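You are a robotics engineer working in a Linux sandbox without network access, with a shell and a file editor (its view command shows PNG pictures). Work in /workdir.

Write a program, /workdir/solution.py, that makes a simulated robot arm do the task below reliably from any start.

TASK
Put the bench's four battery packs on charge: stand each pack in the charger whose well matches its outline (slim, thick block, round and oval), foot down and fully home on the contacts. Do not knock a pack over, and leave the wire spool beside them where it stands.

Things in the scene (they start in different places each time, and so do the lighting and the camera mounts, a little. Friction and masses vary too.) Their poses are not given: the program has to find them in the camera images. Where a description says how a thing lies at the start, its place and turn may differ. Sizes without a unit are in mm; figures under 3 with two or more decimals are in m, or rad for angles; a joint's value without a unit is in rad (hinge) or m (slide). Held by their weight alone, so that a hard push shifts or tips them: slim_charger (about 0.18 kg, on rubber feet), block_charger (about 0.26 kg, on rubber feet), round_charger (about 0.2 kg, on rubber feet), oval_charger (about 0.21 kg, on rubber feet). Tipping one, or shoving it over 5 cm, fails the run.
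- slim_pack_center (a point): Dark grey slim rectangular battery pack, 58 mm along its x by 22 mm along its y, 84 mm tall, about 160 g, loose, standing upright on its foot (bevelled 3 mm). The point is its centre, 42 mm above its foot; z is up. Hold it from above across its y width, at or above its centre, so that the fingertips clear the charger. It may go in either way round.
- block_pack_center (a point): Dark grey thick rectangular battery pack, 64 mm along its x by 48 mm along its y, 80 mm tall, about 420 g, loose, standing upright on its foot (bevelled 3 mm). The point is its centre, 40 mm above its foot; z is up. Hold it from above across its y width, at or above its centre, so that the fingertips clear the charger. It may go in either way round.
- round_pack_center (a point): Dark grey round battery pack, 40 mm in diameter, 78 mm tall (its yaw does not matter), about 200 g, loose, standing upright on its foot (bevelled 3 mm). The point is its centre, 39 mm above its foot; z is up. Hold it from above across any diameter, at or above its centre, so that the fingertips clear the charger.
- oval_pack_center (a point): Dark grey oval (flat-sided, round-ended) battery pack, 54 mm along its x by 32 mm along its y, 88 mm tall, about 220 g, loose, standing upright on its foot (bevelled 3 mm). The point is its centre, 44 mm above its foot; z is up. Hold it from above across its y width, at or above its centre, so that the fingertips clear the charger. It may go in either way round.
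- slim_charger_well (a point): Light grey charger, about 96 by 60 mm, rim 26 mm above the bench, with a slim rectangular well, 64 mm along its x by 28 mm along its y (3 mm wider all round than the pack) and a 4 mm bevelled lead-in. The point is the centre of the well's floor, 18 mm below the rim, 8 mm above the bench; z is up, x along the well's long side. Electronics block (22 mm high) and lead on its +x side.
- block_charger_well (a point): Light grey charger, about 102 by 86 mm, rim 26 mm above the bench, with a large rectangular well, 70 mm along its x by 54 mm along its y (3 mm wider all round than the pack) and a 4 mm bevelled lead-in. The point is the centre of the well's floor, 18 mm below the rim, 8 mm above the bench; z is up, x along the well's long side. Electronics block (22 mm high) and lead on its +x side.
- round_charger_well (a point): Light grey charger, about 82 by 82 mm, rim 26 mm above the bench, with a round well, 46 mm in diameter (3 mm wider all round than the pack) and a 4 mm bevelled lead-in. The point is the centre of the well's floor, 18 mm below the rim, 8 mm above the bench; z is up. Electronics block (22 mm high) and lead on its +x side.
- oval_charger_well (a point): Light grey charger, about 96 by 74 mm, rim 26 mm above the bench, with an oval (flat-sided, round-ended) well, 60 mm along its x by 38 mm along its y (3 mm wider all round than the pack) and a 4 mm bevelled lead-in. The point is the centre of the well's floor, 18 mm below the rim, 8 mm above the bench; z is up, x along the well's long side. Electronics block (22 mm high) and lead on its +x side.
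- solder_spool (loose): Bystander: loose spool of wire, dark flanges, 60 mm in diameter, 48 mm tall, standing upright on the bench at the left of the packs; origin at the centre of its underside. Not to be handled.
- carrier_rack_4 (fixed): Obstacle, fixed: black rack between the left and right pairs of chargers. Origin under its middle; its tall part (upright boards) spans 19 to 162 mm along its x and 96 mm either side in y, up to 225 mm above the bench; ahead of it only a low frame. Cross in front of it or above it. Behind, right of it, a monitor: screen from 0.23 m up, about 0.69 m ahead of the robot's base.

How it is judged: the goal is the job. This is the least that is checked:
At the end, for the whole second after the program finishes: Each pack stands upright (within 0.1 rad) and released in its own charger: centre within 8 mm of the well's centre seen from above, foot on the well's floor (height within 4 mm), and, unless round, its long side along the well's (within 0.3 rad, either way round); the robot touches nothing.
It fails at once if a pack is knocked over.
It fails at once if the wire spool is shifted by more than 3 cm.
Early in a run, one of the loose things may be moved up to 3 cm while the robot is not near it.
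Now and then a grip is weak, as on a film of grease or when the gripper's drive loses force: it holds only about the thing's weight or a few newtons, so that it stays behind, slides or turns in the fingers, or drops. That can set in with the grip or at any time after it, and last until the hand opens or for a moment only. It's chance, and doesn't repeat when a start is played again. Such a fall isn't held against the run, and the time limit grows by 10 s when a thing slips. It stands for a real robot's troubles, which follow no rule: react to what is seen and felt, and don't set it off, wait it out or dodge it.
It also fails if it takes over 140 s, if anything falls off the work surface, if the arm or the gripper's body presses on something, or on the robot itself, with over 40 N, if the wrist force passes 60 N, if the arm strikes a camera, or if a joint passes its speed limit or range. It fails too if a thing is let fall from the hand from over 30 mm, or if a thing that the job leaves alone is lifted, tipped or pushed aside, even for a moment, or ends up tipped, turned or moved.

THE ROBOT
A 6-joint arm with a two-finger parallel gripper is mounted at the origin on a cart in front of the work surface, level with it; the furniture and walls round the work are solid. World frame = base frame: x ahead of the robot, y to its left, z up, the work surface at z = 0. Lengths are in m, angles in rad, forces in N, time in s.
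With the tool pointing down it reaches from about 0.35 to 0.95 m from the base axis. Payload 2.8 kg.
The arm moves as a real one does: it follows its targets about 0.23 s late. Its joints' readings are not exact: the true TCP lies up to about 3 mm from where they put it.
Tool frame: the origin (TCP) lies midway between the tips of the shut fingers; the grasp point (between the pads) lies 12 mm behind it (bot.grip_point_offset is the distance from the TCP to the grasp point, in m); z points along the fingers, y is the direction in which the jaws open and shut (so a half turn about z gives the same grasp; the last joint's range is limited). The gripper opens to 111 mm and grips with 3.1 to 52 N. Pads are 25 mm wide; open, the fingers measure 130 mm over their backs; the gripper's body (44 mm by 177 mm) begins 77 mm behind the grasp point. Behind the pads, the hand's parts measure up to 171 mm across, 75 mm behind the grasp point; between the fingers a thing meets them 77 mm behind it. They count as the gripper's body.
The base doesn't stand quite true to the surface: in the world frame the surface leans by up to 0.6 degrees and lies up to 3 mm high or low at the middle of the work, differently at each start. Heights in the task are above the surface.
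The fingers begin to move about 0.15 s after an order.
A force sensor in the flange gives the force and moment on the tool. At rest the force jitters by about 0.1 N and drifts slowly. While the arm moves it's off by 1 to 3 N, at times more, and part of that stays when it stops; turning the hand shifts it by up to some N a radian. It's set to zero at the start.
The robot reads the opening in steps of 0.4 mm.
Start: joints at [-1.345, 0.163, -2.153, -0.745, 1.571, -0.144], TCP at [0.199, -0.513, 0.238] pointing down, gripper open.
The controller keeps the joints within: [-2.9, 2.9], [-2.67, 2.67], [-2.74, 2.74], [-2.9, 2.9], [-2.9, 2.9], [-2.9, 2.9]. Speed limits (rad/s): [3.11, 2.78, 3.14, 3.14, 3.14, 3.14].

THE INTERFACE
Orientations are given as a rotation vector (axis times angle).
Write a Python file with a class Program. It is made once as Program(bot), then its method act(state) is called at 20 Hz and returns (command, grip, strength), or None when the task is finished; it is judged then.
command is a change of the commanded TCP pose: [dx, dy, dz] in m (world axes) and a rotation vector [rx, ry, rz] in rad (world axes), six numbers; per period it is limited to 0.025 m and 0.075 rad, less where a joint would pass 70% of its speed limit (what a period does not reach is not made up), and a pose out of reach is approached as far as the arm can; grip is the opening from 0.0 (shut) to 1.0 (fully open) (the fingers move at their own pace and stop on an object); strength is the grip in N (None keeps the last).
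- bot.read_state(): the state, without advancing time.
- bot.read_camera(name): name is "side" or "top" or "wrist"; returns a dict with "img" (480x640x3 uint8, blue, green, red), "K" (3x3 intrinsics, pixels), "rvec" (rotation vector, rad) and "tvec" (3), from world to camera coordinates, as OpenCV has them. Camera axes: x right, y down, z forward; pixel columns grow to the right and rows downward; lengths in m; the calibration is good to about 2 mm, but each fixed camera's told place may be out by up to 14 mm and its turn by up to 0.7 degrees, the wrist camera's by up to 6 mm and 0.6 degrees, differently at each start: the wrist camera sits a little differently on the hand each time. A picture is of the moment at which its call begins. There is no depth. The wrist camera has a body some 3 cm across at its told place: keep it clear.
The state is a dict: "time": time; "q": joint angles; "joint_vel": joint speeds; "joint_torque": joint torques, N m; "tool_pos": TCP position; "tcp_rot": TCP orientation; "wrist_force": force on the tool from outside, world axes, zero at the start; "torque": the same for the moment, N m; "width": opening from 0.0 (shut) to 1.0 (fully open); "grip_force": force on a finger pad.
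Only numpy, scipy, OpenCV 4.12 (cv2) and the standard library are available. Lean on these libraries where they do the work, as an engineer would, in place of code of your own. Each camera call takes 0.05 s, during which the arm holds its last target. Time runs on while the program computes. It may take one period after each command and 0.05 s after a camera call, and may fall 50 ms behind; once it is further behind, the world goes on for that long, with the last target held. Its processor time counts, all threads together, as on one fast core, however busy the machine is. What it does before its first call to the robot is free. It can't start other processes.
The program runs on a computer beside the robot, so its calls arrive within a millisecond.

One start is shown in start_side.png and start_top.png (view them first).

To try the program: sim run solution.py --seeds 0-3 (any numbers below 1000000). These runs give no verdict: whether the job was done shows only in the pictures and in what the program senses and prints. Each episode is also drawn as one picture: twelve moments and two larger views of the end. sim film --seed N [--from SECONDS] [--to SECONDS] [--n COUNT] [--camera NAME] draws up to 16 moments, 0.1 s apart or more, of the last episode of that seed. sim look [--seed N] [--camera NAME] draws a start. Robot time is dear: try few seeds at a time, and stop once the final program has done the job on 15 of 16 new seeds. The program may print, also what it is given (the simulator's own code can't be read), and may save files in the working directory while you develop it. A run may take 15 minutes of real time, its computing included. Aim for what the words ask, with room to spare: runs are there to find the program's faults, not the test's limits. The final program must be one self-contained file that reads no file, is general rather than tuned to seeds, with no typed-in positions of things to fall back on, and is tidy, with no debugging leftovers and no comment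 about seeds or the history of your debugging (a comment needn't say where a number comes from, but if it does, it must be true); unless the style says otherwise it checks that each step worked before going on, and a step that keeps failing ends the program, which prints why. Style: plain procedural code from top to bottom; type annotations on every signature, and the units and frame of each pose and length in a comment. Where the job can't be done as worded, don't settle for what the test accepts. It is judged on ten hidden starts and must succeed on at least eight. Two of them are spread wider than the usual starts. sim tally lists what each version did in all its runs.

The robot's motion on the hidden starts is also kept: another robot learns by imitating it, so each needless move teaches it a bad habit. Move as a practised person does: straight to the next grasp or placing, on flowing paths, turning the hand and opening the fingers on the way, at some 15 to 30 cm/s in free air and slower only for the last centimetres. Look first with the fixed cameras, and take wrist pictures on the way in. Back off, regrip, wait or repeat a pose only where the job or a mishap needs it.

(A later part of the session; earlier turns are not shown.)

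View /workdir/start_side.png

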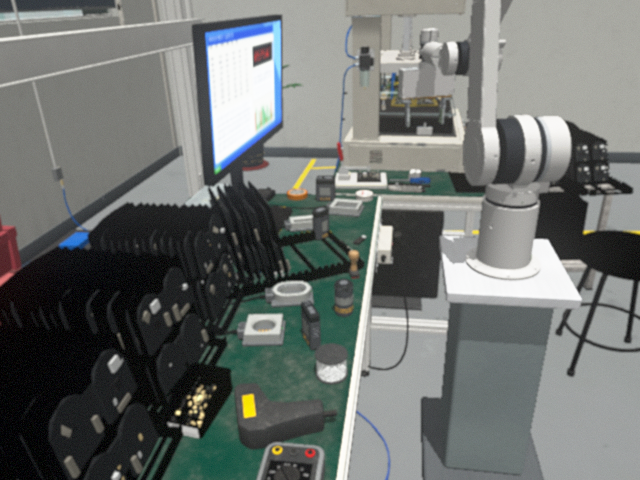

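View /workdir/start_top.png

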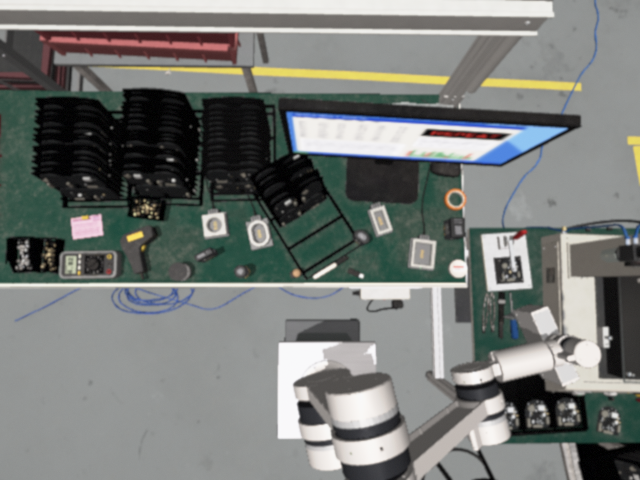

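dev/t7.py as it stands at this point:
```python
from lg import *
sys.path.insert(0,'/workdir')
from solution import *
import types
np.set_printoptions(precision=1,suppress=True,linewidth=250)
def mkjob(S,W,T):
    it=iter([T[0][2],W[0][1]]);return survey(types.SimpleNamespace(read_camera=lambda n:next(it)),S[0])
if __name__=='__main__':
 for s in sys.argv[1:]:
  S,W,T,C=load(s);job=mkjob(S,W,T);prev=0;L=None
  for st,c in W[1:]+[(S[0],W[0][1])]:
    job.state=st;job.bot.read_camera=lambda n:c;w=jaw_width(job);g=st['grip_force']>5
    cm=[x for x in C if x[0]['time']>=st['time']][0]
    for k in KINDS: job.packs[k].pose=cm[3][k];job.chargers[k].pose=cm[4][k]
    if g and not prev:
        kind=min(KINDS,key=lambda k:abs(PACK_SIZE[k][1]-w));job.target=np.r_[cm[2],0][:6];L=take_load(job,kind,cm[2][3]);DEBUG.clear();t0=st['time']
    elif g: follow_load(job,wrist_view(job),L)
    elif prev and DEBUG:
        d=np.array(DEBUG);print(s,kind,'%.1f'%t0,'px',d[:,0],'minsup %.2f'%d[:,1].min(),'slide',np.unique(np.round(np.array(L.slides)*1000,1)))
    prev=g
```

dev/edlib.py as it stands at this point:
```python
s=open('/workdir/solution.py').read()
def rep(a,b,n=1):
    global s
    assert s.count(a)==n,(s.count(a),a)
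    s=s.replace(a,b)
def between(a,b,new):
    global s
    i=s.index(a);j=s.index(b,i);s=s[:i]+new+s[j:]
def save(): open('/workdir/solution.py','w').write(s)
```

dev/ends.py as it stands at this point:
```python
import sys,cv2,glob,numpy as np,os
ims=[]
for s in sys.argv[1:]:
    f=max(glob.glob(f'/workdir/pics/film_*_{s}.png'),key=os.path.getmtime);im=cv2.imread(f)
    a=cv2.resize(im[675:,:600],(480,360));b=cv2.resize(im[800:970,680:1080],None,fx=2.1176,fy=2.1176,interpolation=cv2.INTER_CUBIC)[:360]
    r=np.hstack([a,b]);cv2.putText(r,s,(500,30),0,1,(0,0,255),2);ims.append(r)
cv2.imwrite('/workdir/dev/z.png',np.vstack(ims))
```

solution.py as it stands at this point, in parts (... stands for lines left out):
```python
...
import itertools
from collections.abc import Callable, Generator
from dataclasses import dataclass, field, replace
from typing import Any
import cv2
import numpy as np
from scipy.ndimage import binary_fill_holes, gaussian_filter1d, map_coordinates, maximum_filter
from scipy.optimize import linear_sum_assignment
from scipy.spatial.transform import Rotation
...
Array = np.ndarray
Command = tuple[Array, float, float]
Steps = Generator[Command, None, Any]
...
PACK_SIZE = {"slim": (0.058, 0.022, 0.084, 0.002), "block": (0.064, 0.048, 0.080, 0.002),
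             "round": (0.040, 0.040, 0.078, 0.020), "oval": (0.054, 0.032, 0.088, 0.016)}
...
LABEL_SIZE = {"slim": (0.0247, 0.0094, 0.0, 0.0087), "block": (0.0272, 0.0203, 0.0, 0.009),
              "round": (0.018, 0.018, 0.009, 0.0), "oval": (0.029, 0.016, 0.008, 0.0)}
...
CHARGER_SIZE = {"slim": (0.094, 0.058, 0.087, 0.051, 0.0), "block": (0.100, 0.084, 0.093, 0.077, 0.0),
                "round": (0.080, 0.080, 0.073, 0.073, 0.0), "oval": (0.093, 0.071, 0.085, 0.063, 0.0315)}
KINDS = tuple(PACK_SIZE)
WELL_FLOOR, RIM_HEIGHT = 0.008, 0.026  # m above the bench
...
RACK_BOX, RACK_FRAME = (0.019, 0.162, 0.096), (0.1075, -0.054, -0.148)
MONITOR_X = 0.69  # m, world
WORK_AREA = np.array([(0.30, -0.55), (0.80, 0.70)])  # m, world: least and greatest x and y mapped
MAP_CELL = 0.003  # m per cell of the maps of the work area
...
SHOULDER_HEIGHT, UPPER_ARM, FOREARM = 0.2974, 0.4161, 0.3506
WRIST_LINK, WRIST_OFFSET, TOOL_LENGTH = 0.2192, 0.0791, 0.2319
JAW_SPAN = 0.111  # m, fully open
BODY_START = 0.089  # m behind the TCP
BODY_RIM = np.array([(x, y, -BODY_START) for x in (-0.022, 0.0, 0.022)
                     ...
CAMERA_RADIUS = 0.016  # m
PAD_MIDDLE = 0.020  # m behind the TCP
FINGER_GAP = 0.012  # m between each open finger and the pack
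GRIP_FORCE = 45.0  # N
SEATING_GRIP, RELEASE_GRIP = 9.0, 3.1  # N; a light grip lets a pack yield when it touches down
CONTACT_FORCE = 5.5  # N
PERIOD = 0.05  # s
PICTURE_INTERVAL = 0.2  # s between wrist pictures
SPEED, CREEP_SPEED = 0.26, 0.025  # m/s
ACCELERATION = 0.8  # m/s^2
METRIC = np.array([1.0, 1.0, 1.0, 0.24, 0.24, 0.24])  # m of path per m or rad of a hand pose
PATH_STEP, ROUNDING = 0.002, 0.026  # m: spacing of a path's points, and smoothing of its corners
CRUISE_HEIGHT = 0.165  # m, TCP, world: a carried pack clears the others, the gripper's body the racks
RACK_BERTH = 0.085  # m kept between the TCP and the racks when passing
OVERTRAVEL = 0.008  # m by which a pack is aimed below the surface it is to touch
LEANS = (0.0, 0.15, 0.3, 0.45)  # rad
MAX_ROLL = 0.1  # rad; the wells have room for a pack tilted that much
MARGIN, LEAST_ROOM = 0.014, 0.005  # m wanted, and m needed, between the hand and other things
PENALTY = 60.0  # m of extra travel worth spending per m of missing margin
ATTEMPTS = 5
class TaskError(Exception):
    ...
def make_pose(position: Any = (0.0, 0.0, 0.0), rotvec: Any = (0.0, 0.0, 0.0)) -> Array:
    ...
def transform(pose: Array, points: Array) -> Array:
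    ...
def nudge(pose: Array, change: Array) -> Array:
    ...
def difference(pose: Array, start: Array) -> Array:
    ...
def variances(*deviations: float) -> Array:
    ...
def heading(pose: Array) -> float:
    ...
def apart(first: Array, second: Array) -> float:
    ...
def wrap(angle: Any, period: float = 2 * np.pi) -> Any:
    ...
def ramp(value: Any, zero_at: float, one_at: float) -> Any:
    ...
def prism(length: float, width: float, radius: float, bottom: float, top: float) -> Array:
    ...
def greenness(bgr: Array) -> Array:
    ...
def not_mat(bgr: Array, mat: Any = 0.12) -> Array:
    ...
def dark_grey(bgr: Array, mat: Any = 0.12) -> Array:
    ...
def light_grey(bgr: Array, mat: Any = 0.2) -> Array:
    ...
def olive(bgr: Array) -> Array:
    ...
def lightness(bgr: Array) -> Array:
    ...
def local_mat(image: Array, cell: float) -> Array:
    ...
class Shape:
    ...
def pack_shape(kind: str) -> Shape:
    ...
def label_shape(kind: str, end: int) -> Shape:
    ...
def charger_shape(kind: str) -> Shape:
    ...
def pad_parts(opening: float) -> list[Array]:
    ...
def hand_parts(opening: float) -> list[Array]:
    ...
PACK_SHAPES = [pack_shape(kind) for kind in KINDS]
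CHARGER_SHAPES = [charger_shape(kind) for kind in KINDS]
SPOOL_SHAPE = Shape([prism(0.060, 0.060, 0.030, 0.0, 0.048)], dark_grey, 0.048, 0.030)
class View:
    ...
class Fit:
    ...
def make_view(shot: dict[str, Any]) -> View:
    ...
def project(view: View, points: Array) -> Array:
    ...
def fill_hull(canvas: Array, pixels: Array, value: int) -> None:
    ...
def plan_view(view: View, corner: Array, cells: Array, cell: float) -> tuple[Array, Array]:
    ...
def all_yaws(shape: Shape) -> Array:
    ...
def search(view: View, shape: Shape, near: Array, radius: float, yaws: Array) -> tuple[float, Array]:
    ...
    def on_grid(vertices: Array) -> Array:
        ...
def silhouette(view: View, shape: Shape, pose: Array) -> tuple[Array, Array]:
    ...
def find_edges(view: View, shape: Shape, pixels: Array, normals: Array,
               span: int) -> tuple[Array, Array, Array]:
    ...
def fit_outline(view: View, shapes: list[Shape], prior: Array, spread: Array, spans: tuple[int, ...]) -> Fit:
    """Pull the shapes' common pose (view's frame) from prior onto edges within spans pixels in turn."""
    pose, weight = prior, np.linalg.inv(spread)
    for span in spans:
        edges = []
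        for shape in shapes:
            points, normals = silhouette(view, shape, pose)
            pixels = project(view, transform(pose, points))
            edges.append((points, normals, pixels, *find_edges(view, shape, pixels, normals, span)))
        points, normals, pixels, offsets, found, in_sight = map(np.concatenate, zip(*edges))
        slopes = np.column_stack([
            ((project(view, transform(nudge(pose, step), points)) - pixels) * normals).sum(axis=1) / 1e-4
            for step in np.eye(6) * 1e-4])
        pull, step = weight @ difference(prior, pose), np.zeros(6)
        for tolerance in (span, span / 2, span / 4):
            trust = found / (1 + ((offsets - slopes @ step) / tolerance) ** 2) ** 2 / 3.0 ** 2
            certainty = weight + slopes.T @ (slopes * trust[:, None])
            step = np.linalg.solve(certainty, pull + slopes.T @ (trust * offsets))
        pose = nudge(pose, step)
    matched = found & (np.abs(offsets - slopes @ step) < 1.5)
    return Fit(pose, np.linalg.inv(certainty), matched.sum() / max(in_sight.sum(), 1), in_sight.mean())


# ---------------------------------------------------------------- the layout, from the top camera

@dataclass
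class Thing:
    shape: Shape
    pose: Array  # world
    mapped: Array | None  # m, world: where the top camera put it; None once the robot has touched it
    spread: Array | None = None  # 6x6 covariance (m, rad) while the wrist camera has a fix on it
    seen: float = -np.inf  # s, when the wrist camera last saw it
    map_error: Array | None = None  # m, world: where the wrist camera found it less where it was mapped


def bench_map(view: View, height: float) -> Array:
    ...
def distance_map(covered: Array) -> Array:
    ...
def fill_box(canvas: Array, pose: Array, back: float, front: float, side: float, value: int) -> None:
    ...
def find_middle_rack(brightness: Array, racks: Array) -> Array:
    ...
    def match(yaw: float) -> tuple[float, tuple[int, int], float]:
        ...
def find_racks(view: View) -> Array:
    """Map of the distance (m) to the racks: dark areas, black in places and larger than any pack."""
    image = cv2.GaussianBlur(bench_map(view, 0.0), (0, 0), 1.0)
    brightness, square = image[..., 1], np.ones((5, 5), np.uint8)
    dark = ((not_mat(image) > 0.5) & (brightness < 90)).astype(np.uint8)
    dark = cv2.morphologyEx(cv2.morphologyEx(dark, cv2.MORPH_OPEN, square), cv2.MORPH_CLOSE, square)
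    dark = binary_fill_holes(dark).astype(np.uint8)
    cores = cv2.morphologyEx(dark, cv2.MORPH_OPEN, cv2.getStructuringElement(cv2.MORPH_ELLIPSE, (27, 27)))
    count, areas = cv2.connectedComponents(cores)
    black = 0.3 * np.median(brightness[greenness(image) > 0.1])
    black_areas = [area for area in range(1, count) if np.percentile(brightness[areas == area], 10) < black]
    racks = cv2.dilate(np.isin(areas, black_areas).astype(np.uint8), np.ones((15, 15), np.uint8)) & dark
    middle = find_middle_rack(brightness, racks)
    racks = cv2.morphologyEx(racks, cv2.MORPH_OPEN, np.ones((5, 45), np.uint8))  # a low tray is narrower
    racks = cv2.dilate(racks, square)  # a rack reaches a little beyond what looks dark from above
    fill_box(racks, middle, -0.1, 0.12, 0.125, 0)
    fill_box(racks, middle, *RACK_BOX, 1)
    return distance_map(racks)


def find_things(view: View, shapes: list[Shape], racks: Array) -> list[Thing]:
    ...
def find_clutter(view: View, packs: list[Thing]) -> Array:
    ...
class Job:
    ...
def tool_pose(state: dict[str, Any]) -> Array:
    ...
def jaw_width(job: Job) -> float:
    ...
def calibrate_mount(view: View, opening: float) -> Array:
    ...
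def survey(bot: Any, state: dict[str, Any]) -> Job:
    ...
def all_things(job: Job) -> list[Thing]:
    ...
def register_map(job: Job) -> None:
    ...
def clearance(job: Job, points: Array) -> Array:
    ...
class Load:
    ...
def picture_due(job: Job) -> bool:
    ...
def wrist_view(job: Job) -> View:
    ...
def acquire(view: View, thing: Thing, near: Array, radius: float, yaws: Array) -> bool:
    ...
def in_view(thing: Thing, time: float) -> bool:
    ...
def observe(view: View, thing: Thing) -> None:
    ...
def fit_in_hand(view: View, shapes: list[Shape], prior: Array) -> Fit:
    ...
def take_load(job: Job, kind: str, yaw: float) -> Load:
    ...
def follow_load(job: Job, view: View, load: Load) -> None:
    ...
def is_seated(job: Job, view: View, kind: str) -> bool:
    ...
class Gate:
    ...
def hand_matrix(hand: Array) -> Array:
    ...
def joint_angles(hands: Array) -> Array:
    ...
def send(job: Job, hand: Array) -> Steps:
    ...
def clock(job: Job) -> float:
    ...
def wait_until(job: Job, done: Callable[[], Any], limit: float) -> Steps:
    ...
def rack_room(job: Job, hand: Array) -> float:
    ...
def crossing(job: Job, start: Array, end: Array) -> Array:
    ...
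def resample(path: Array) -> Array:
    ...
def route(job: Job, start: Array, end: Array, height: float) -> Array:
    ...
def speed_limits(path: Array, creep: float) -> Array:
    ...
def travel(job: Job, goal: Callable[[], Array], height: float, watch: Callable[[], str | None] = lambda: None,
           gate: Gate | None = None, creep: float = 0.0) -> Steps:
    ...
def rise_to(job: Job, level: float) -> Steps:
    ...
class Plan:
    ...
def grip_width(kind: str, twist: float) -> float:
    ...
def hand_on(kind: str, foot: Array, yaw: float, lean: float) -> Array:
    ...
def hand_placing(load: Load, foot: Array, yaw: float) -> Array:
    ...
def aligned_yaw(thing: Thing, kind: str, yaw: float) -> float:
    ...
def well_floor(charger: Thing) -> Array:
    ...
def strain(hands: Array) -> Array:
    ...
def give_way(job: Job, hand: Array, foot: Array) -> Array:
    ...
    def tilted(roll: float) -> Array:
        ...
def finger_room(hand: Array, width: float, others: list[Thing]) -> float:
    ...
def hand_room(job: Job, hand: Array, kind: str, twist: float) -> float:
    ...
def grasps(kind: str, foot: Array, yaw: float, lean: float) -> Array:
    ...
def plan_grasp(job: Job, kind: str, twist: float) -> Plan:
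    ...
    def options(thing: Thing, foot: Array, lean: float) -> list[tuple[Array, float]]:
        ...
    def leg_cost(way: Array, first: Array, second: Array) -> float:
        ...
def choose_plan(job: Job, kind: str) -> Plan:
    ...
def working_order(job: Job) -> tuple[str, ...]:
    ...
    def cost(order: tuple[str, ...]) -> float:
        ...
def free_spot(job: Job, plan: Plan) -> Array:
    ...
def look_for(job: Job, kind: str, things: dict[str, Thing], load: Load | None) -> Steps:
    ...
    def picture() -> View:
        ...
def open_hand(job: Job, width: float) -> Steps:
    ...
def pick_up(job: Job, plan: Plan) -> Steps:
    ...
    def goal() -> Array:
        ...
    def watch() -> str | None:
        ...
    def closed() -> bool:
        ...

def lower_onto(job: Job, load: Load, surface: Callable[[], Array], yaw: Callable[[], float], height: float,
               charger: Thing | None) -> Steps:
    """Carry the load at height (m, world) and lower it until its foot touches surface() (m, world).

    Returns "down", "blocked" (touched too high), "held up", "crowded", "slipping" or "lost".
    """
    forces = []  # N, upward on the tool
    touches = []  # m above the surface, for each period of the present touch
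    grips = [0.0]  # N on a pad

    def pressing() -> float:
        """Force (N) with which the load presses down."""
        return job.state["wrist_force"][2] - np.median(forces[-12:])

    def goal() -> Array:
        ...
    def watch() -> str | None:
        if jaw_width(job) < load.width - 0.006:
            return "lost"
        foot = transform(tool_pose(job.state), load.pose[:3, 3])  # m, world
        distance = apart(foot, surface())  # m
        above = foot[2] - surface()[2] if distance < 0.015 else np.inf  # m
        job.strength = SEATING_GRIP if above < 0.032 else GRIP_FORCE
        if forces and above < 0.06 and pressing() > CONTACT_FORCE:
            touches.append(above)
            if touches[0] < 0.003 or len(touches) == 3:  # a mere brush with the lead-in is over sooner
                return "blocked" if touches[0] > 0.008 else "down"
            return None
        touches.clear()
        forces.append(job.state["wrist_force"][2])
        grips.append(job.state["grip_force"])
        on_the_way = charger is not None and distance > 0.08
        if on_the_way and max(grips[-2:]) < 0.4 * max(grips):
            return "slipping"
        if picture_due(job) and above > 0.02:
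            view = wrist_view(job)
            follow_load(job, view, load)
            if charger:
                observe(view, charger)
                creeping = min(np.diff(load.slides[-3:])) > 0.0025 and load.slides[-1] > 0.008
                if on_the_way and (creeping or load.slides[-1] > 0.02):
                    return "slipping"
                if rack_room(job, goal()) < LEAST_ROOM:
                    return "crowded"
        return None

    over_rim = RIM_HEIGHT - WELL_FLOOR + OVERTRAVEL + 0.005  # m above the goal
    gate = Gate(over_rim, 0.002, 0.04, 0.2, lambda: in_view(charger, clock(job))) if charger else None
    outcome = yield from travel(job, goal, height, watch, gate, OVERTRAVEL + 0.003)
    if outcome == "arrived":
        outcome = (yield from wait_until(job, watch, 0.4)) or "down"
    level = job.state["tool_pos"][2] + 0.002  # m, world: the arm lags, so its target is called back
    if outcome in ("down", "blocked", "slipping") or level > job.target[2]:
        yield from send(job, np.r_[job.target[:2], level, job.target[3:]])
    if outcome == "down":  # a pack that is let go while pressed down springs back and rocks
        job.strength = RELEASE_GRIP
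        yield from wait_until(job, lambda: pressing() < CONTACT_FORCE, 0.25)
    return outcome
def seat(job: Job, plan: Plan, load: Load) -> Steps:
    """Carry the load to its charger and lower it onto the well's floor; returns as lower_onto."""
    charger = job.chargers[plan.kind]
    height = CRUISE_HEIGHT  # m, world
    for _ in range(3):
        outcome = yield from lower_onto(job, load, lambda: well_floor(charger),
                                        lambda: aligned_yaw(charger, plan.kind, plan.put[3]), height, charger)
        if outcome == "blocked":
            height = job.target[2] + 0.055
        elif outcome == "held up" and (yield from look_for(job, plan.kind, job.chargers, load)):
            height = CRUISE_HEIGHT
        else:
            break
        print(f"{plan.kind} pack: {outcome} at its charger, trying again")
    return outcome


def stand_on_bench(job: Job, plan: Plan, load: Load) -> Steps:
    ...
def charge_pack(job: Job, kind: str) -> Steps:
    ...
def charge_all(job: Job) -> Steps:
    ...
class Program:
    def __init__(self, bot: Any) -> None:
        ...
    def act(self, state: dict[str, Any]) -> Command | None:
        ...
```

Call bash:
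```json
{"restart": true}
```

```bash
cd /workdir; ls -lt dev | head -12; cmp solution.py dev/v18.py && echo same_as_v18; cat dev/out.txt | head -40; timeout 20 sim tally | tail -6; pgrep -af "sim run"
```

```text
total 2020500
-rw-r--r-- 1 agent agent  48627334 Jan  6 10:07 log_4133.pkl.01
-rw-r--r-- 1 agent agent  50289182 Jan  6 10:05 log_4133.pkl
-rw-r--r-- 1 agent agent         0 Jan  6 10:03 out.txt
-rw-r--r-- 1 agent agent     67228 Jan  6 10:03 run.py
-rw-r--r-- 1 agent agent   1845538 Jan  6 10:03 L300.pkl
-rw-r--r-- 1 agent agent     66330 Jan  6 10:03 v_dev.py
-rw-r--r-- 1 agent agent       755 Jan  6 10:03 mkdev.py
-rw-r--r-- 1 agent agent     65899 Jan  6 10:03 v18.py
-rw-r--r-- 1 agent agent      1189 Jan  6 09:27 t22.py
-rw-r--r-- 1 agent agent       902 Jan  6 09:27 ed11.py
-rw-r--r-- 1 agent agent   1721438 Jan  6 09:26 z.png
same_as_v18
version 14, dev/run.py: 3 runs, on seeds 16-17,101; peak wrist force 19 N, highest fall 0 mm, largest shift of a thing to be left alone 0 mm
version 15, solution.py: 4 runs, on seeds 100-103; peak wrist force 18 N, highest fall 0 mm, largest shift of a thing to be left alone 0 mm
version 16, solution.py: 6 runs, on seeds 200-205; peak wrist force 21 N, highest fall 0 mm, largest shift of a thing to be left alone 3 mm
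version 17, dev/run.py: 1 runs, on seeds 204; peak wrist force 17 N, highest fall 0 mm, largest shift of a thing to be left alone 0 mm
version 18, solution.py as it stands: 6 runs, on seeds 300-305; peak wrist force 19 N, highest fall 0 mm, largest shift of a thing to be left alone 0 mm
version 19, dev/run.py: 2 runs, on seeds 300,302; peak wrist force 19 N, highest fall 0 mm, largest shift of a thing to be left alone 0 mm
```

```bash
cd /workdir && export OMP_NUM_THREADS=1; cat dev/log_4133.pkl dev/log_4133.pkl.01 > dev/L302.pkl; ls pics | grep "_30[0-9]"; nproc; timeout 60 python3 - <<'E'
import sys;sys.path.insert(0,'dev')
from t7 import *
import solution as so
S,W,T,C=load(300);v=make_view(T[0][2])
im=cv2.GaussianBlur(bench_map(v,0.),(0,0),1.);b=im[...,1]
dark=((not_mat(im)>.5)&(b<90)).astype(np.uint8);sq=np.ones((5,5),np.uint8)
dark=binary_fill_holes(cv2.morphologyEx(cv2.morphologyEx(dark,cv2.MORPH_OPEN,sq),cv2.MORPH_CLOSE,sq)).astype(np.uint8)
cores=cv2.morphologyEx(dark,cv2.MORPH_OPEN,cv2.getStructuringElement(cv2.MORPH_ELLIPSE,(27,27)));n,a=cv2.connectedComponents(cores)
print('mat',np.median(b[greenness(im)>.1]),[(int((a==k).sum()),np.percentile(b[a==k],10).round()) for k in range(1,n)])
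top=np.hstack([im.astype(np.uint8)[::-1,::-1],cv2.cvtColor(dark*120+cores*120,cv2.COLOR_GRAY2BGR)[::-1,::-1]]);top=cv2.resize(top,(1920,385))
S,W,T,C=load(302);print('302 until',S[-1]['time']);job=mkjob(S,W,T)
i=next(i for i,c in enumerate(C) if abs(c[0]['width']*.111-.022)<.002 and c[0]['grip_force']>5 and c[0]['grip_force']<12)
t0=C[i][0]['time']
for c in C[i-6:i+22:2]: print('%.2f'%c[0]['time'],c[2]*1000,c[0]['tool_pos']*1000,c[0]['wrist_force'],c[4]['slim'][:3,3]*1000,'%.2f'%heading(c[4]['slim']))
ims=[]
for dt in(-1.6,-1.0,-.6,-.2,.2,1.4):
    st,c=min(W,key=lambda w:abs(w[0]['time']-t0-dt));job.state=st;job.bot.read_camera=lambda n:c;v=wrist_view(job)
    p=[x for x in C if x[0]['time']>=st['time']][0][4]['slim'];im=c['img'].copy()
    for q in project(v,transform(p,silhouette(v,job.chargers['slim'].shape,p)[0])): cv2.circle(im,tuple(int(x) for x in q),1,(0,0,255),-1)
    cv2.putText(im,'%.2f'%st['time'],(5,20),0,.6,(0,0,255),2);ims.append(im[:400])
cv2.imwrite('dev/z.png',np.vstack([top,np.hstack(ims[:3]),np.hstack(ims[3:])]))
E
```

View /workdir/dev/z.png

```text
film_60_301.png
film_60_302.png
film_60_303.png
film_60_304.png
film_60_305.png
1
mat 88.471924 [(7697, np.float32(28.0)), (5133, np.float32(6.0)), (4216, np.float32(55.0))]
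302 until 31.2083
14.31 [ 553.4  321.9   81.3 -213.1  150.3    0. ] [552.9 321.  139.9] [-0.9  2.9 -1. ] [550.3 322.6   3.3] -0.21
14.46 [ 553.5  321.9   77.  -213.   150.3    0. ] [554.7 321.2 108.5] [-2.7  0.8 -1.5] [550.3 322.6   3.3] -0.21
14.61 [ 553.7  322.    71.  -212.1  150.3    0. ] [555.  321.3  89.7] [-1.1  2.1 -3. ] [550.5 322.7   3.3] -0.21
14.71 [ 553.7  322.1   65.1 -211.1  150.3    0. ] [555.2 321.7  83.3] [-1.1  1.5 -1.2] [550.6 322.8   3.4] -0.21
14.86 [ 553.8  322.1   61.1 -210.8  150.3    0. ] [555.  321.9  75.7] [-0.6  2.1 -1.9] [550.6 322.8   3.4] -0.21
14.96 [ 553.8  322.1   58.4 -210.7  150.3    0. ] [554.7 321.8  70.9] [-1.3  1.8 -1.8] [550.6 322.8   3.4] -0.21
15.06 [ 553.8  322.1   55.9 -210.6  150.3    0. ] [554.5 322.2  66.6] [-10.4   1.6  15.4] [550.6 322.8   3.4] -0.21
15.16 [ 553.8  322.1   68.8 -210.6  150.3    0. ] [554.2 322.1  63.1] [-10.3   2.9  14.6] [550.6 322.8   3.4] -0.21
15.26 [ 553.8  322.1   78.8 -210.6  150.3    0. ] [553.8 322.1  61.3] [-8.4  3.  12.6] [550.6 322.8   3.4] -0.21
15.36 [ 553.8  322.1   94.5 -210.6  150.3    0. ] [553.4 321.9  62.3] [-1.5  1.5 -3. ] [550.6 322.8   3.4] -0.21
15.46 [ 553.8  322.1   98.6 -210.6  150.3    0. ] [553.  321.6  69. ] [ 0.1  2.7 -1.7] [550.6 322.8   3.4] -0.21
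15.56 [ 553.8  322.1   96.6 -210.6  150.3    0. ] [554.7 322.4  84.2] [ 0.5  1.3 -1.3] [550.8 322.8   3.5] -0.21
15.71 [ 553.8  322.1  106.6 -210.6  150.3    0. ] [556.9 323.5  99.6] [ 0.1  2.2 -1.5] [550.8 322.8   3.5] -0.21
15.86 [ 553.7  322.2  138.6 -210.6  145.9    0. ] [553.4 321.8  97.4] [-1.7  1.8 -2.6] [550.8 322.8   3.5] -0.21
```

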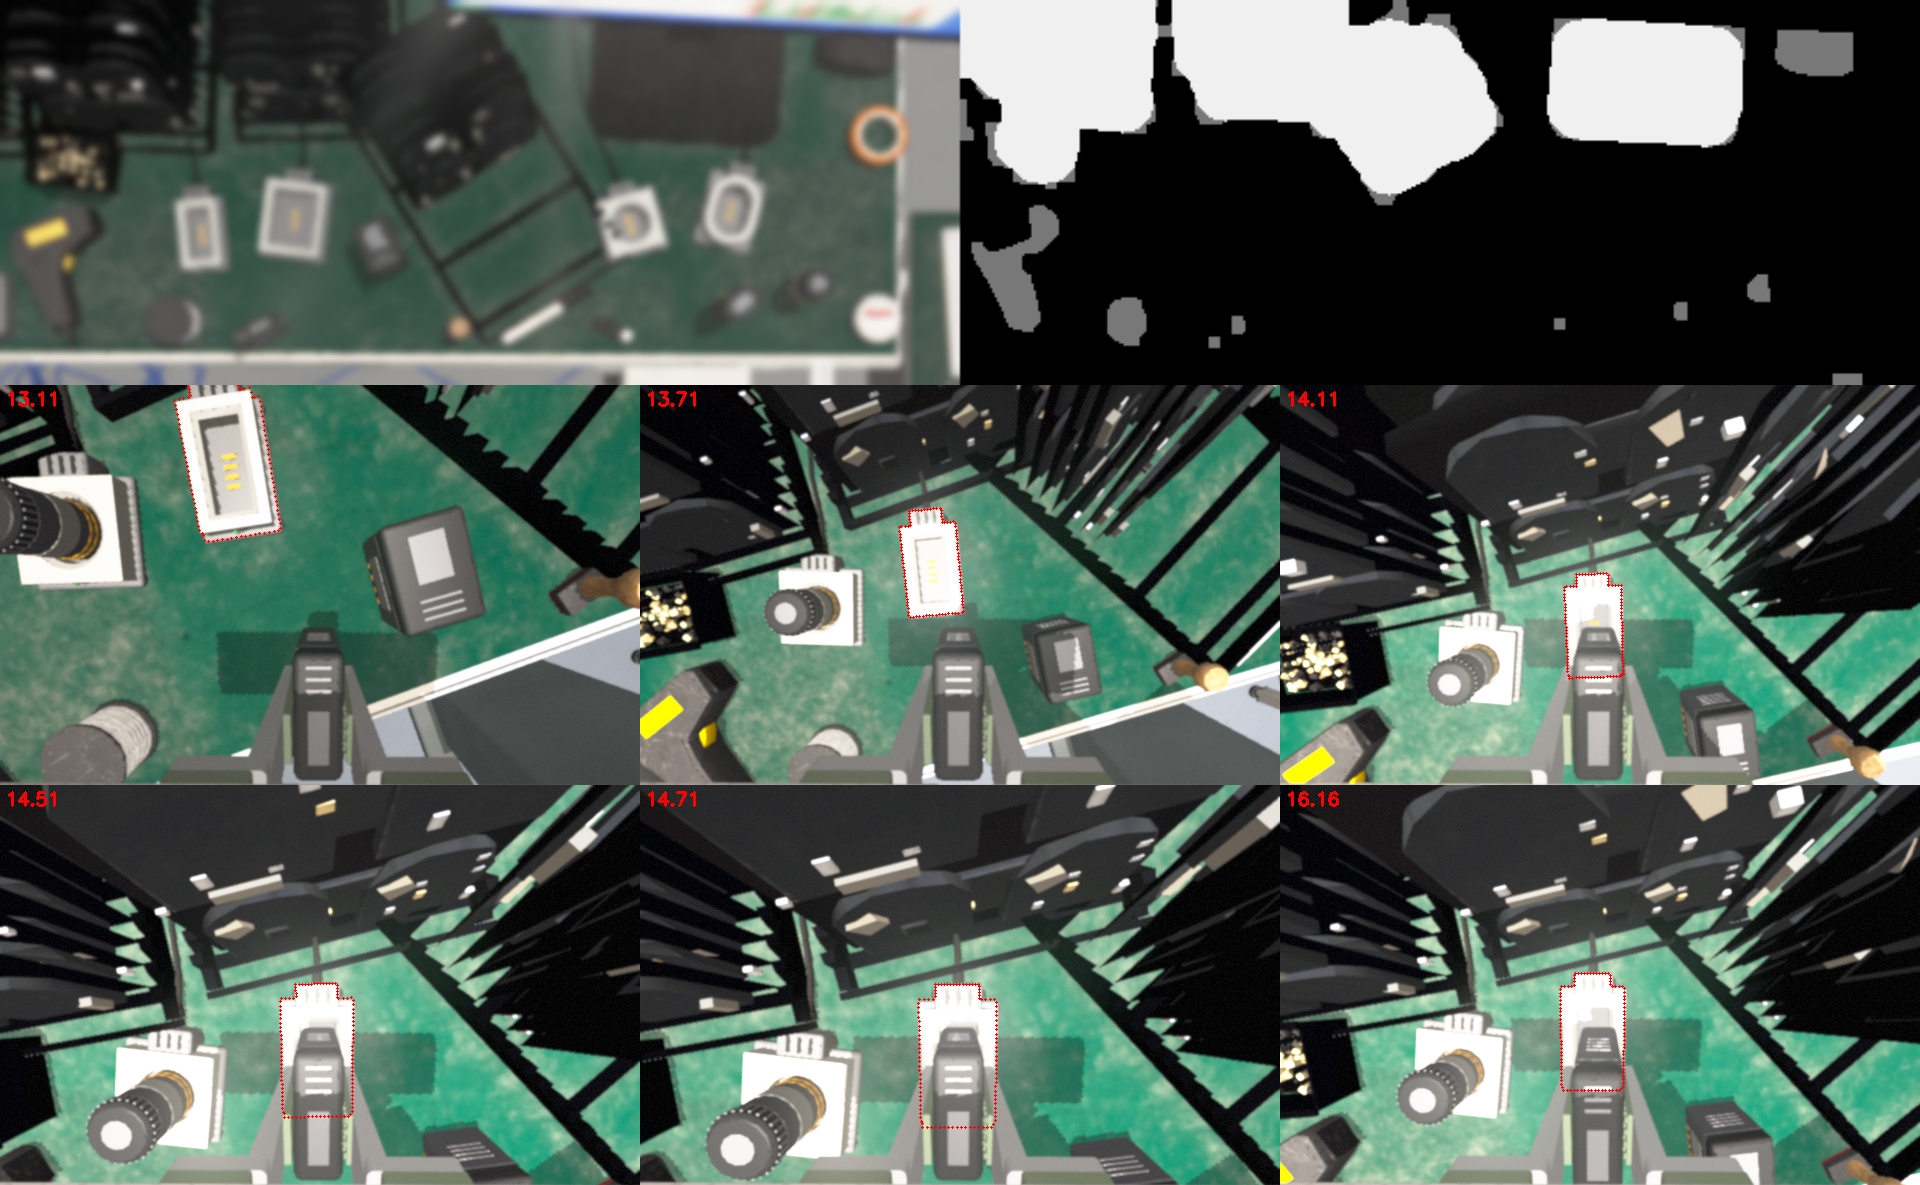

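```bash
cd /workdir && export OMP_NUM_THREADS=1; cat > dev/ed12.py <<'E'
from edlib import *
rep("black = 0.3 * np.median","black = 0.4 * np.median")
rep('''    map_error: Array | None = None  # m, world: where the wrist camera found it less where it was mapped
''','''    map_error: Array | None = None  # m, world: where the wrist camera found it less where it was mapped
    aim: Array = field(default_factory=lambda: np.zeros(3))  # m, world: a well as felt less as seen
''')
rep("    forces = []  # N, upward on the tool\n","    forces = []  # N, world, on the tool while nothing touches\n")
rep('''job.state["wrist_force"][2] - np.median(forces[-12:])''','''job.state["wrist_force"][2] - np.median(forces[-12:], axis=0)[2]''')
rep('''forces.append(job.state["wrist_force"][2])''','''forces.append(np.array(job.state["wrist_force"]))''')
rep('''    level = job.state["tool_pos"][2] + 0.002''','''    if outcome == "blocked" and charger:  # the lead-in pushes the pack towards the well's centre
        push = (job.state["wrist_force"] - np.median(forces[-12:], axis=0))[:2]  # N, world
        charger.aim[:2] += 0.003 * push / max(np.linalg.norm(push), 5.0)
    level = job.state["tool_pos"][2] + 0.002''')
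rep("lambda: well_floor(charger),","lambda: well_floor(charger) + charger.aim,")
save()
E
cd dev; python3 ed12.py; cd ..; timeout 50 python3 - <<'E'
import sys,pickle,glob;sys.path.insert(0,'.')
from solution import *
def top(f):
    h=open(f,'rb')
    if '/s' in f: return pickle.load(h)['top']
    while 1:
        r=pickle.load(h)
        if r[0]=='cam' and r[1]=='top': return r[2]
for f in sorted(glob.glob('dev/s[0-9]*.pkl')+glob.glob('dev/L[0-9][0-9]*.pkl')):
    try: v=make_view(top(f))
    except Exception as e: continue
    im=cv2.GaussianBlur(bench_map(v,0.),(0,0),1.);b=im[...,1]
    d=((not_mat(im)>.5)&(b<90)).astype(np.uint8);sq=np.ones((5,5),np.uint8)
    d=binary_fill_holes(cv2.morphologyEx(cv2.morphologyEx(d,cv2.MORPH_OPEN,sq),cv2.MORPH_CLOSE,sq)).astype(np.uint8)
    n,a=cv2.connectedComponents(cv2.morphologyEx(d,cv2.MORPH_OPEN,cv2.getStructuringElement(cv2.MORPH_ELLIPSE,(27,27))))
    m=np.median(b[greenness(im)>.1]);print(f[4:-4],sorted(round(float(np.percentile(b[a==k],10)/m),2) for k in range(1,n)),end='; ')
v=make_view(top('dev/L300.pkl'));R=find_racks(v)
print('\n300',[t.pose[:2,3].round(2).tolist() for t in find_things(v,[*PACK_SHAPES,SPOOL_SHAPE],R)+find_things(v,CHARGER_SHAPES,R)])
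E
timeout 360 sim run solution.py --seeds 302
```

```text
L10 [0.12, 0.28, 0.5]; L101 [0.03, 0.05, 0.41]; L11 [0.04, 0.47]; L12 [0.03, 0.04, 0.4]; L13 [0.12, 0.27, 0.64]; L14 [0.05, 0.43]; L15 [0.12, 0.23, 0.51]; L16 [0.02, 0.04, 0.38]; L17 [0.12, 0.25, 0.6]; L204 [0.05, 0.05, 0.44]; L300 [0.07, 0.31, 0.62]; L302 [0.03, 0.04, 0.35]; s0 [0.05, 0.06, 0.47]; s1 [0.03, 0.05, 0.44]; s10 [0.12, 0.28, 0.5]; s11 [0.04, 0.47]; s2 [0.04, 0.04, 0.45]; s3 [0.05, 0.46]; s4 [0.03, 0.05, 0.36]; s5 [0.03, 0.04, 0.36]; s6 [0.13, 0.54]; s7 [0.03, 0.04, 0.4]; s8 [0.03, 0.04, 0.37]; s9 [0.03, 0.04, 0.39]; 
300 [[0.37, 0.35], [0.47, 0.2], [0.42, -0.35], [0.4, -0.25], [0.38, 0.46], [0.49, 0.43], [0.51, 0.31], [0.51, -0.12], [0.52, -0.25]]
seed 302: ran (28.24 s, 0.69 s of it while the program computed)
  peaks (forces smoothed over 0.04 s; joint_speed as a share of its limit): {'wrist_N': 18.35, 'joint_speed': 0.35}
  printed:
    slim pack: blocked at its charger, trying again
    slim pack: crowded, standing it on the bench for a new grip
    slim pack: blocked at its charger, trying again
    slim pack: not seated, looking for it
    Stopped: the slim pack is not to be seen standing.
seed 302 drawn, picture: /workdir/pics/film_63_302.png
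1 run
```

```bash
cd /workdir && export OMP_NUM_THREADS=1; cp dev/v18.py solution.py; cat > dev/ed13.py <<'E'
from edlib import *
between("    black = 0.3 * np.median","    racks = cv2.dilate(np.isin",'''    shades = {area: np.percentile(brightness[areas == area], 10) for area in range(1, count)}
    # Glare can lighten a rack, but it stays darker than the monitor's foot, the lightest such area.
    black = max(0.3 * np.median(brightness[greenness(image) > 0.1]), 0.7 * max(shades.values(), default=0.0))
    black_areas = [area for area, shade in shades.items() if shade < black]
''')
save()
E
cd dev; python3 ed13.py; cd ..; timeout 60 python3 - <<'E'
import sys,pickle,glob;sys.path[:0]=['.','dev']
import solution as A, v18 as B, numpy as np
def top(f):
    h=open(f,'rb')
    if '/s' in f: return pickle.load(h)['top']
    while 1:
        r=pickle.load(h)
        if r[0]=='cam' and r[1]=='top': return r[2]
for f in sorted(glob.glob('dev/s[0-9]*.pkl')+glob.glob('dev/L[0-9][0-9]*.pkl')):
    v=A.make_view(top(f));a=A.find_racks(v)
    try: print(f[4:-4],np.array_equal(a,B.find_racks(v)),end='; ')
    except B.TaskError: print(f[4:-4],'old failed, new ok',end='; ')
E
echo; awk 'length>112' solution.py; grep -n "DEV\|DEBUG\|seed" solution.py; timeout 300 sim run solution.py --seeds 300; python3 dev/ends.py 300 301 302 303 304 305; timeout 20 sim tally | tail -4
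```

View /workdir/dev/z.png

```text
L10 True; L101 True; L11 True; L12 True; L13 True; L14 True; L15 True; L16 True; L17 True; L204 True; L300 old failed, new ok; L302 True; s0 True; s1 True; s10 True; s11 True; s2 True; s3 True; s4 True; s5 True; s6 True; s7 True; s8 True; s9 True; 
seed 300: ran (29.23 s, 0.73 s of it while the program computed)
  peaks (forces smoothed over 0.04 s; joint_speed as a share of its limit): {'wrist_N': 16.01, 'joint_speed': 0.38}
  printed:
    All four packs are on charge.
seed 300 drawn, picture: /workdir/pics/film_64_300.png
1 run
version 18, solution.py: 6 runs, on seeds 300-305; peak wrist force 19 N, highest fall 0 mm, largest shift of a thing to be left alone 0 mm
version 19, dev/run.py: 2 runs, on seeds 300,302; peak wrist force 19 N, highest fall 0 mm, largest shift of a thing to be left alone 0 mm
version 20, solution.py: 1 runs, on seeds 302; peak wrist force 18 N, highest fall 1 mm, largest shift of a thing to be left alone 0 mm
version 21, solution.py as it stands: 1 runs, on seeds 300; peak wrist force 16 N, highest fall 0 mm, largest shift of a thing to be left alone 0 mm
```

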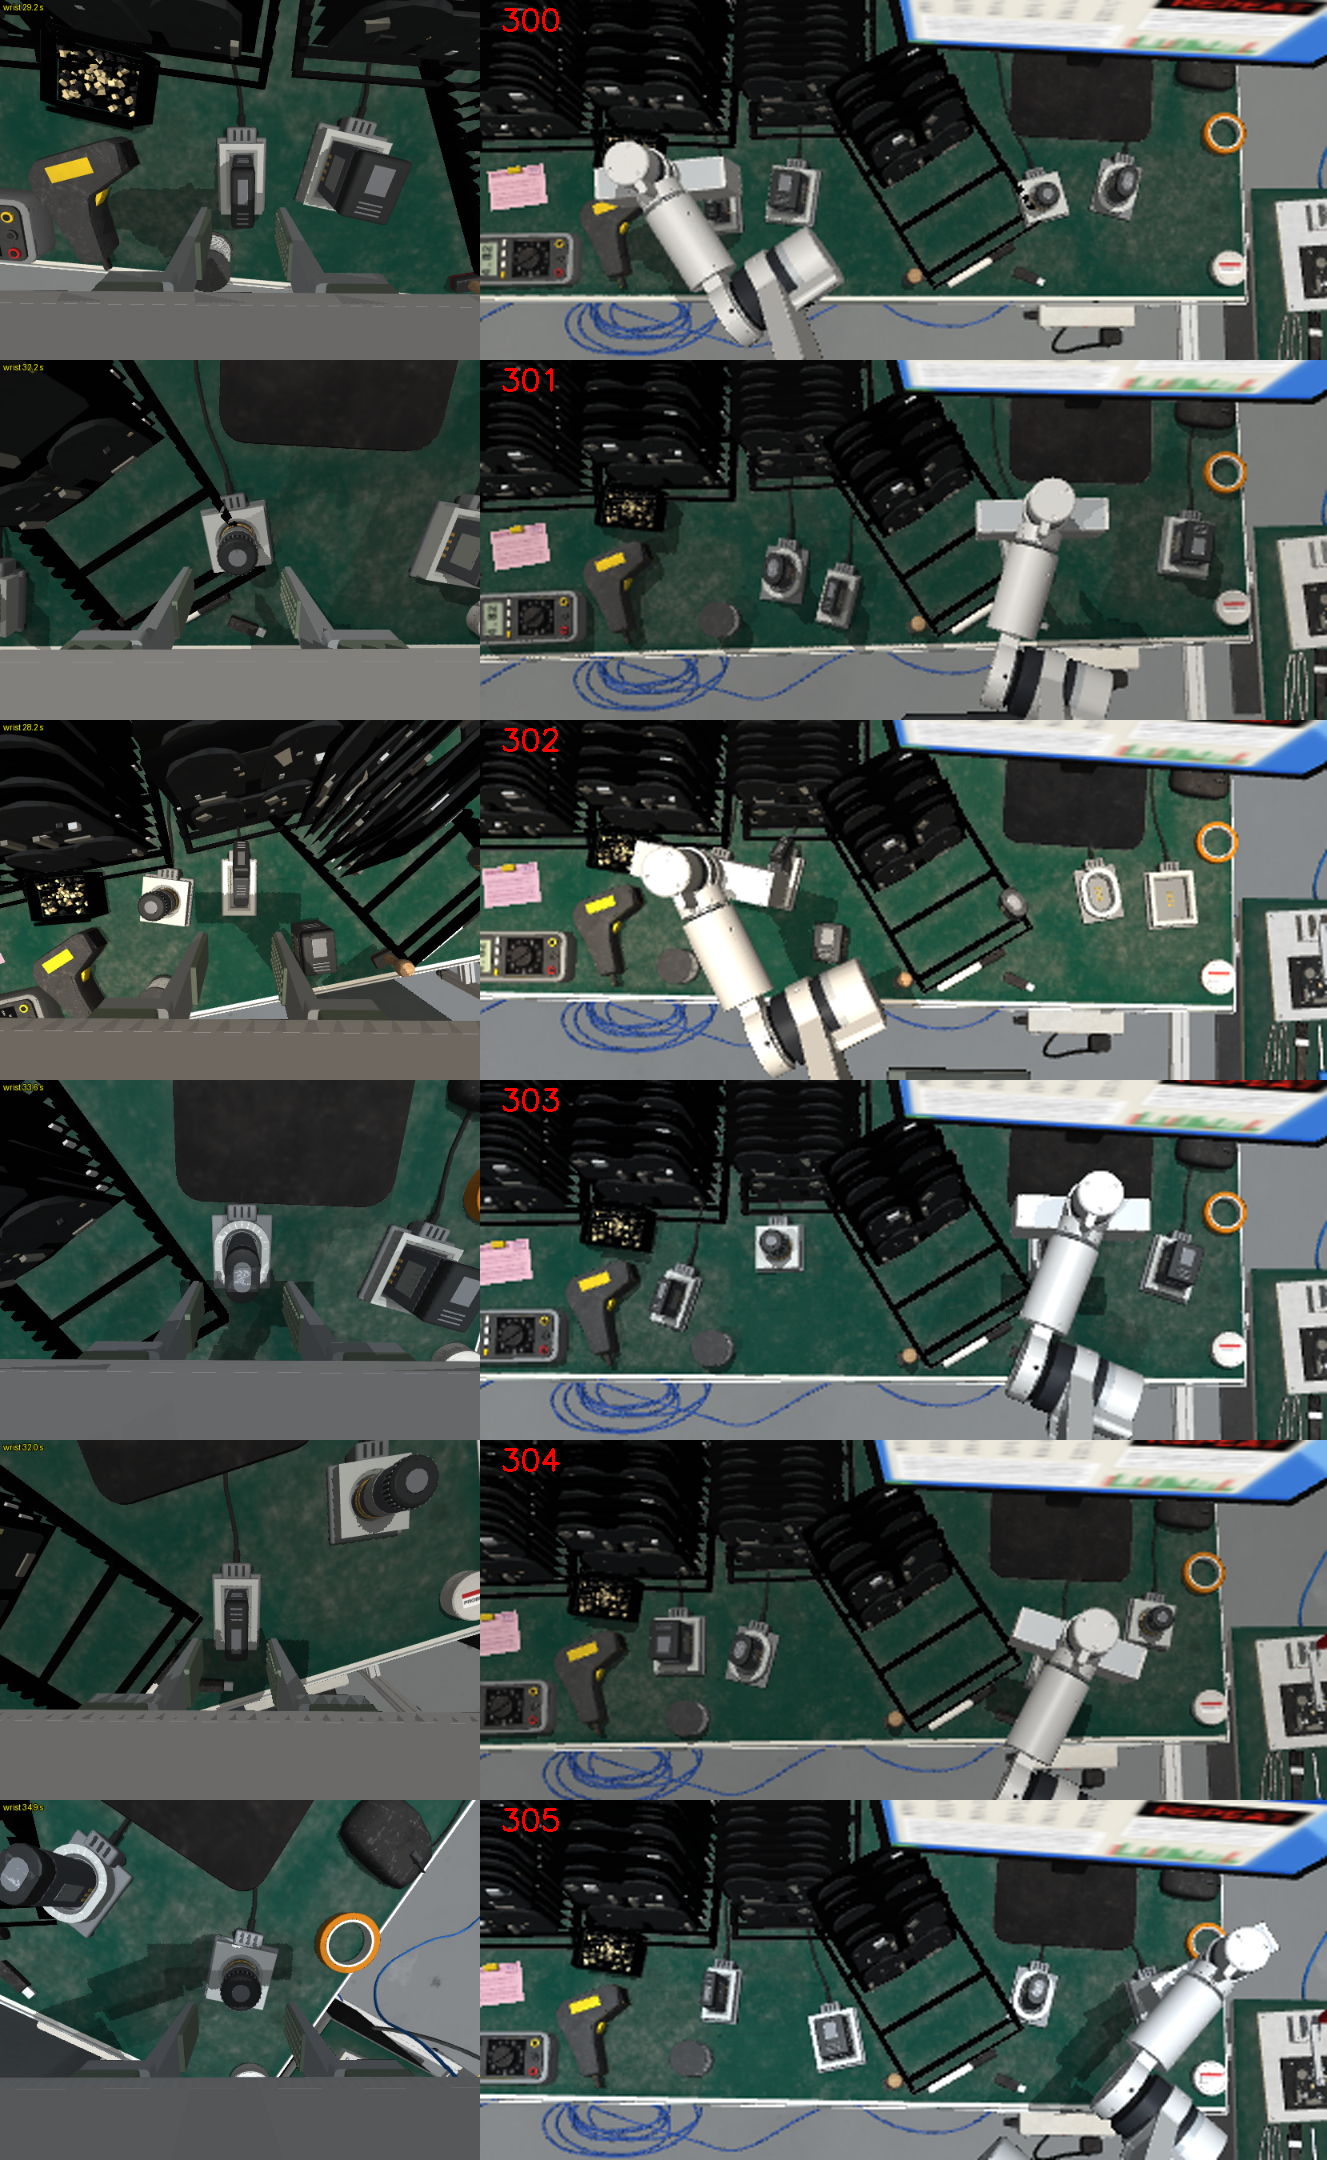

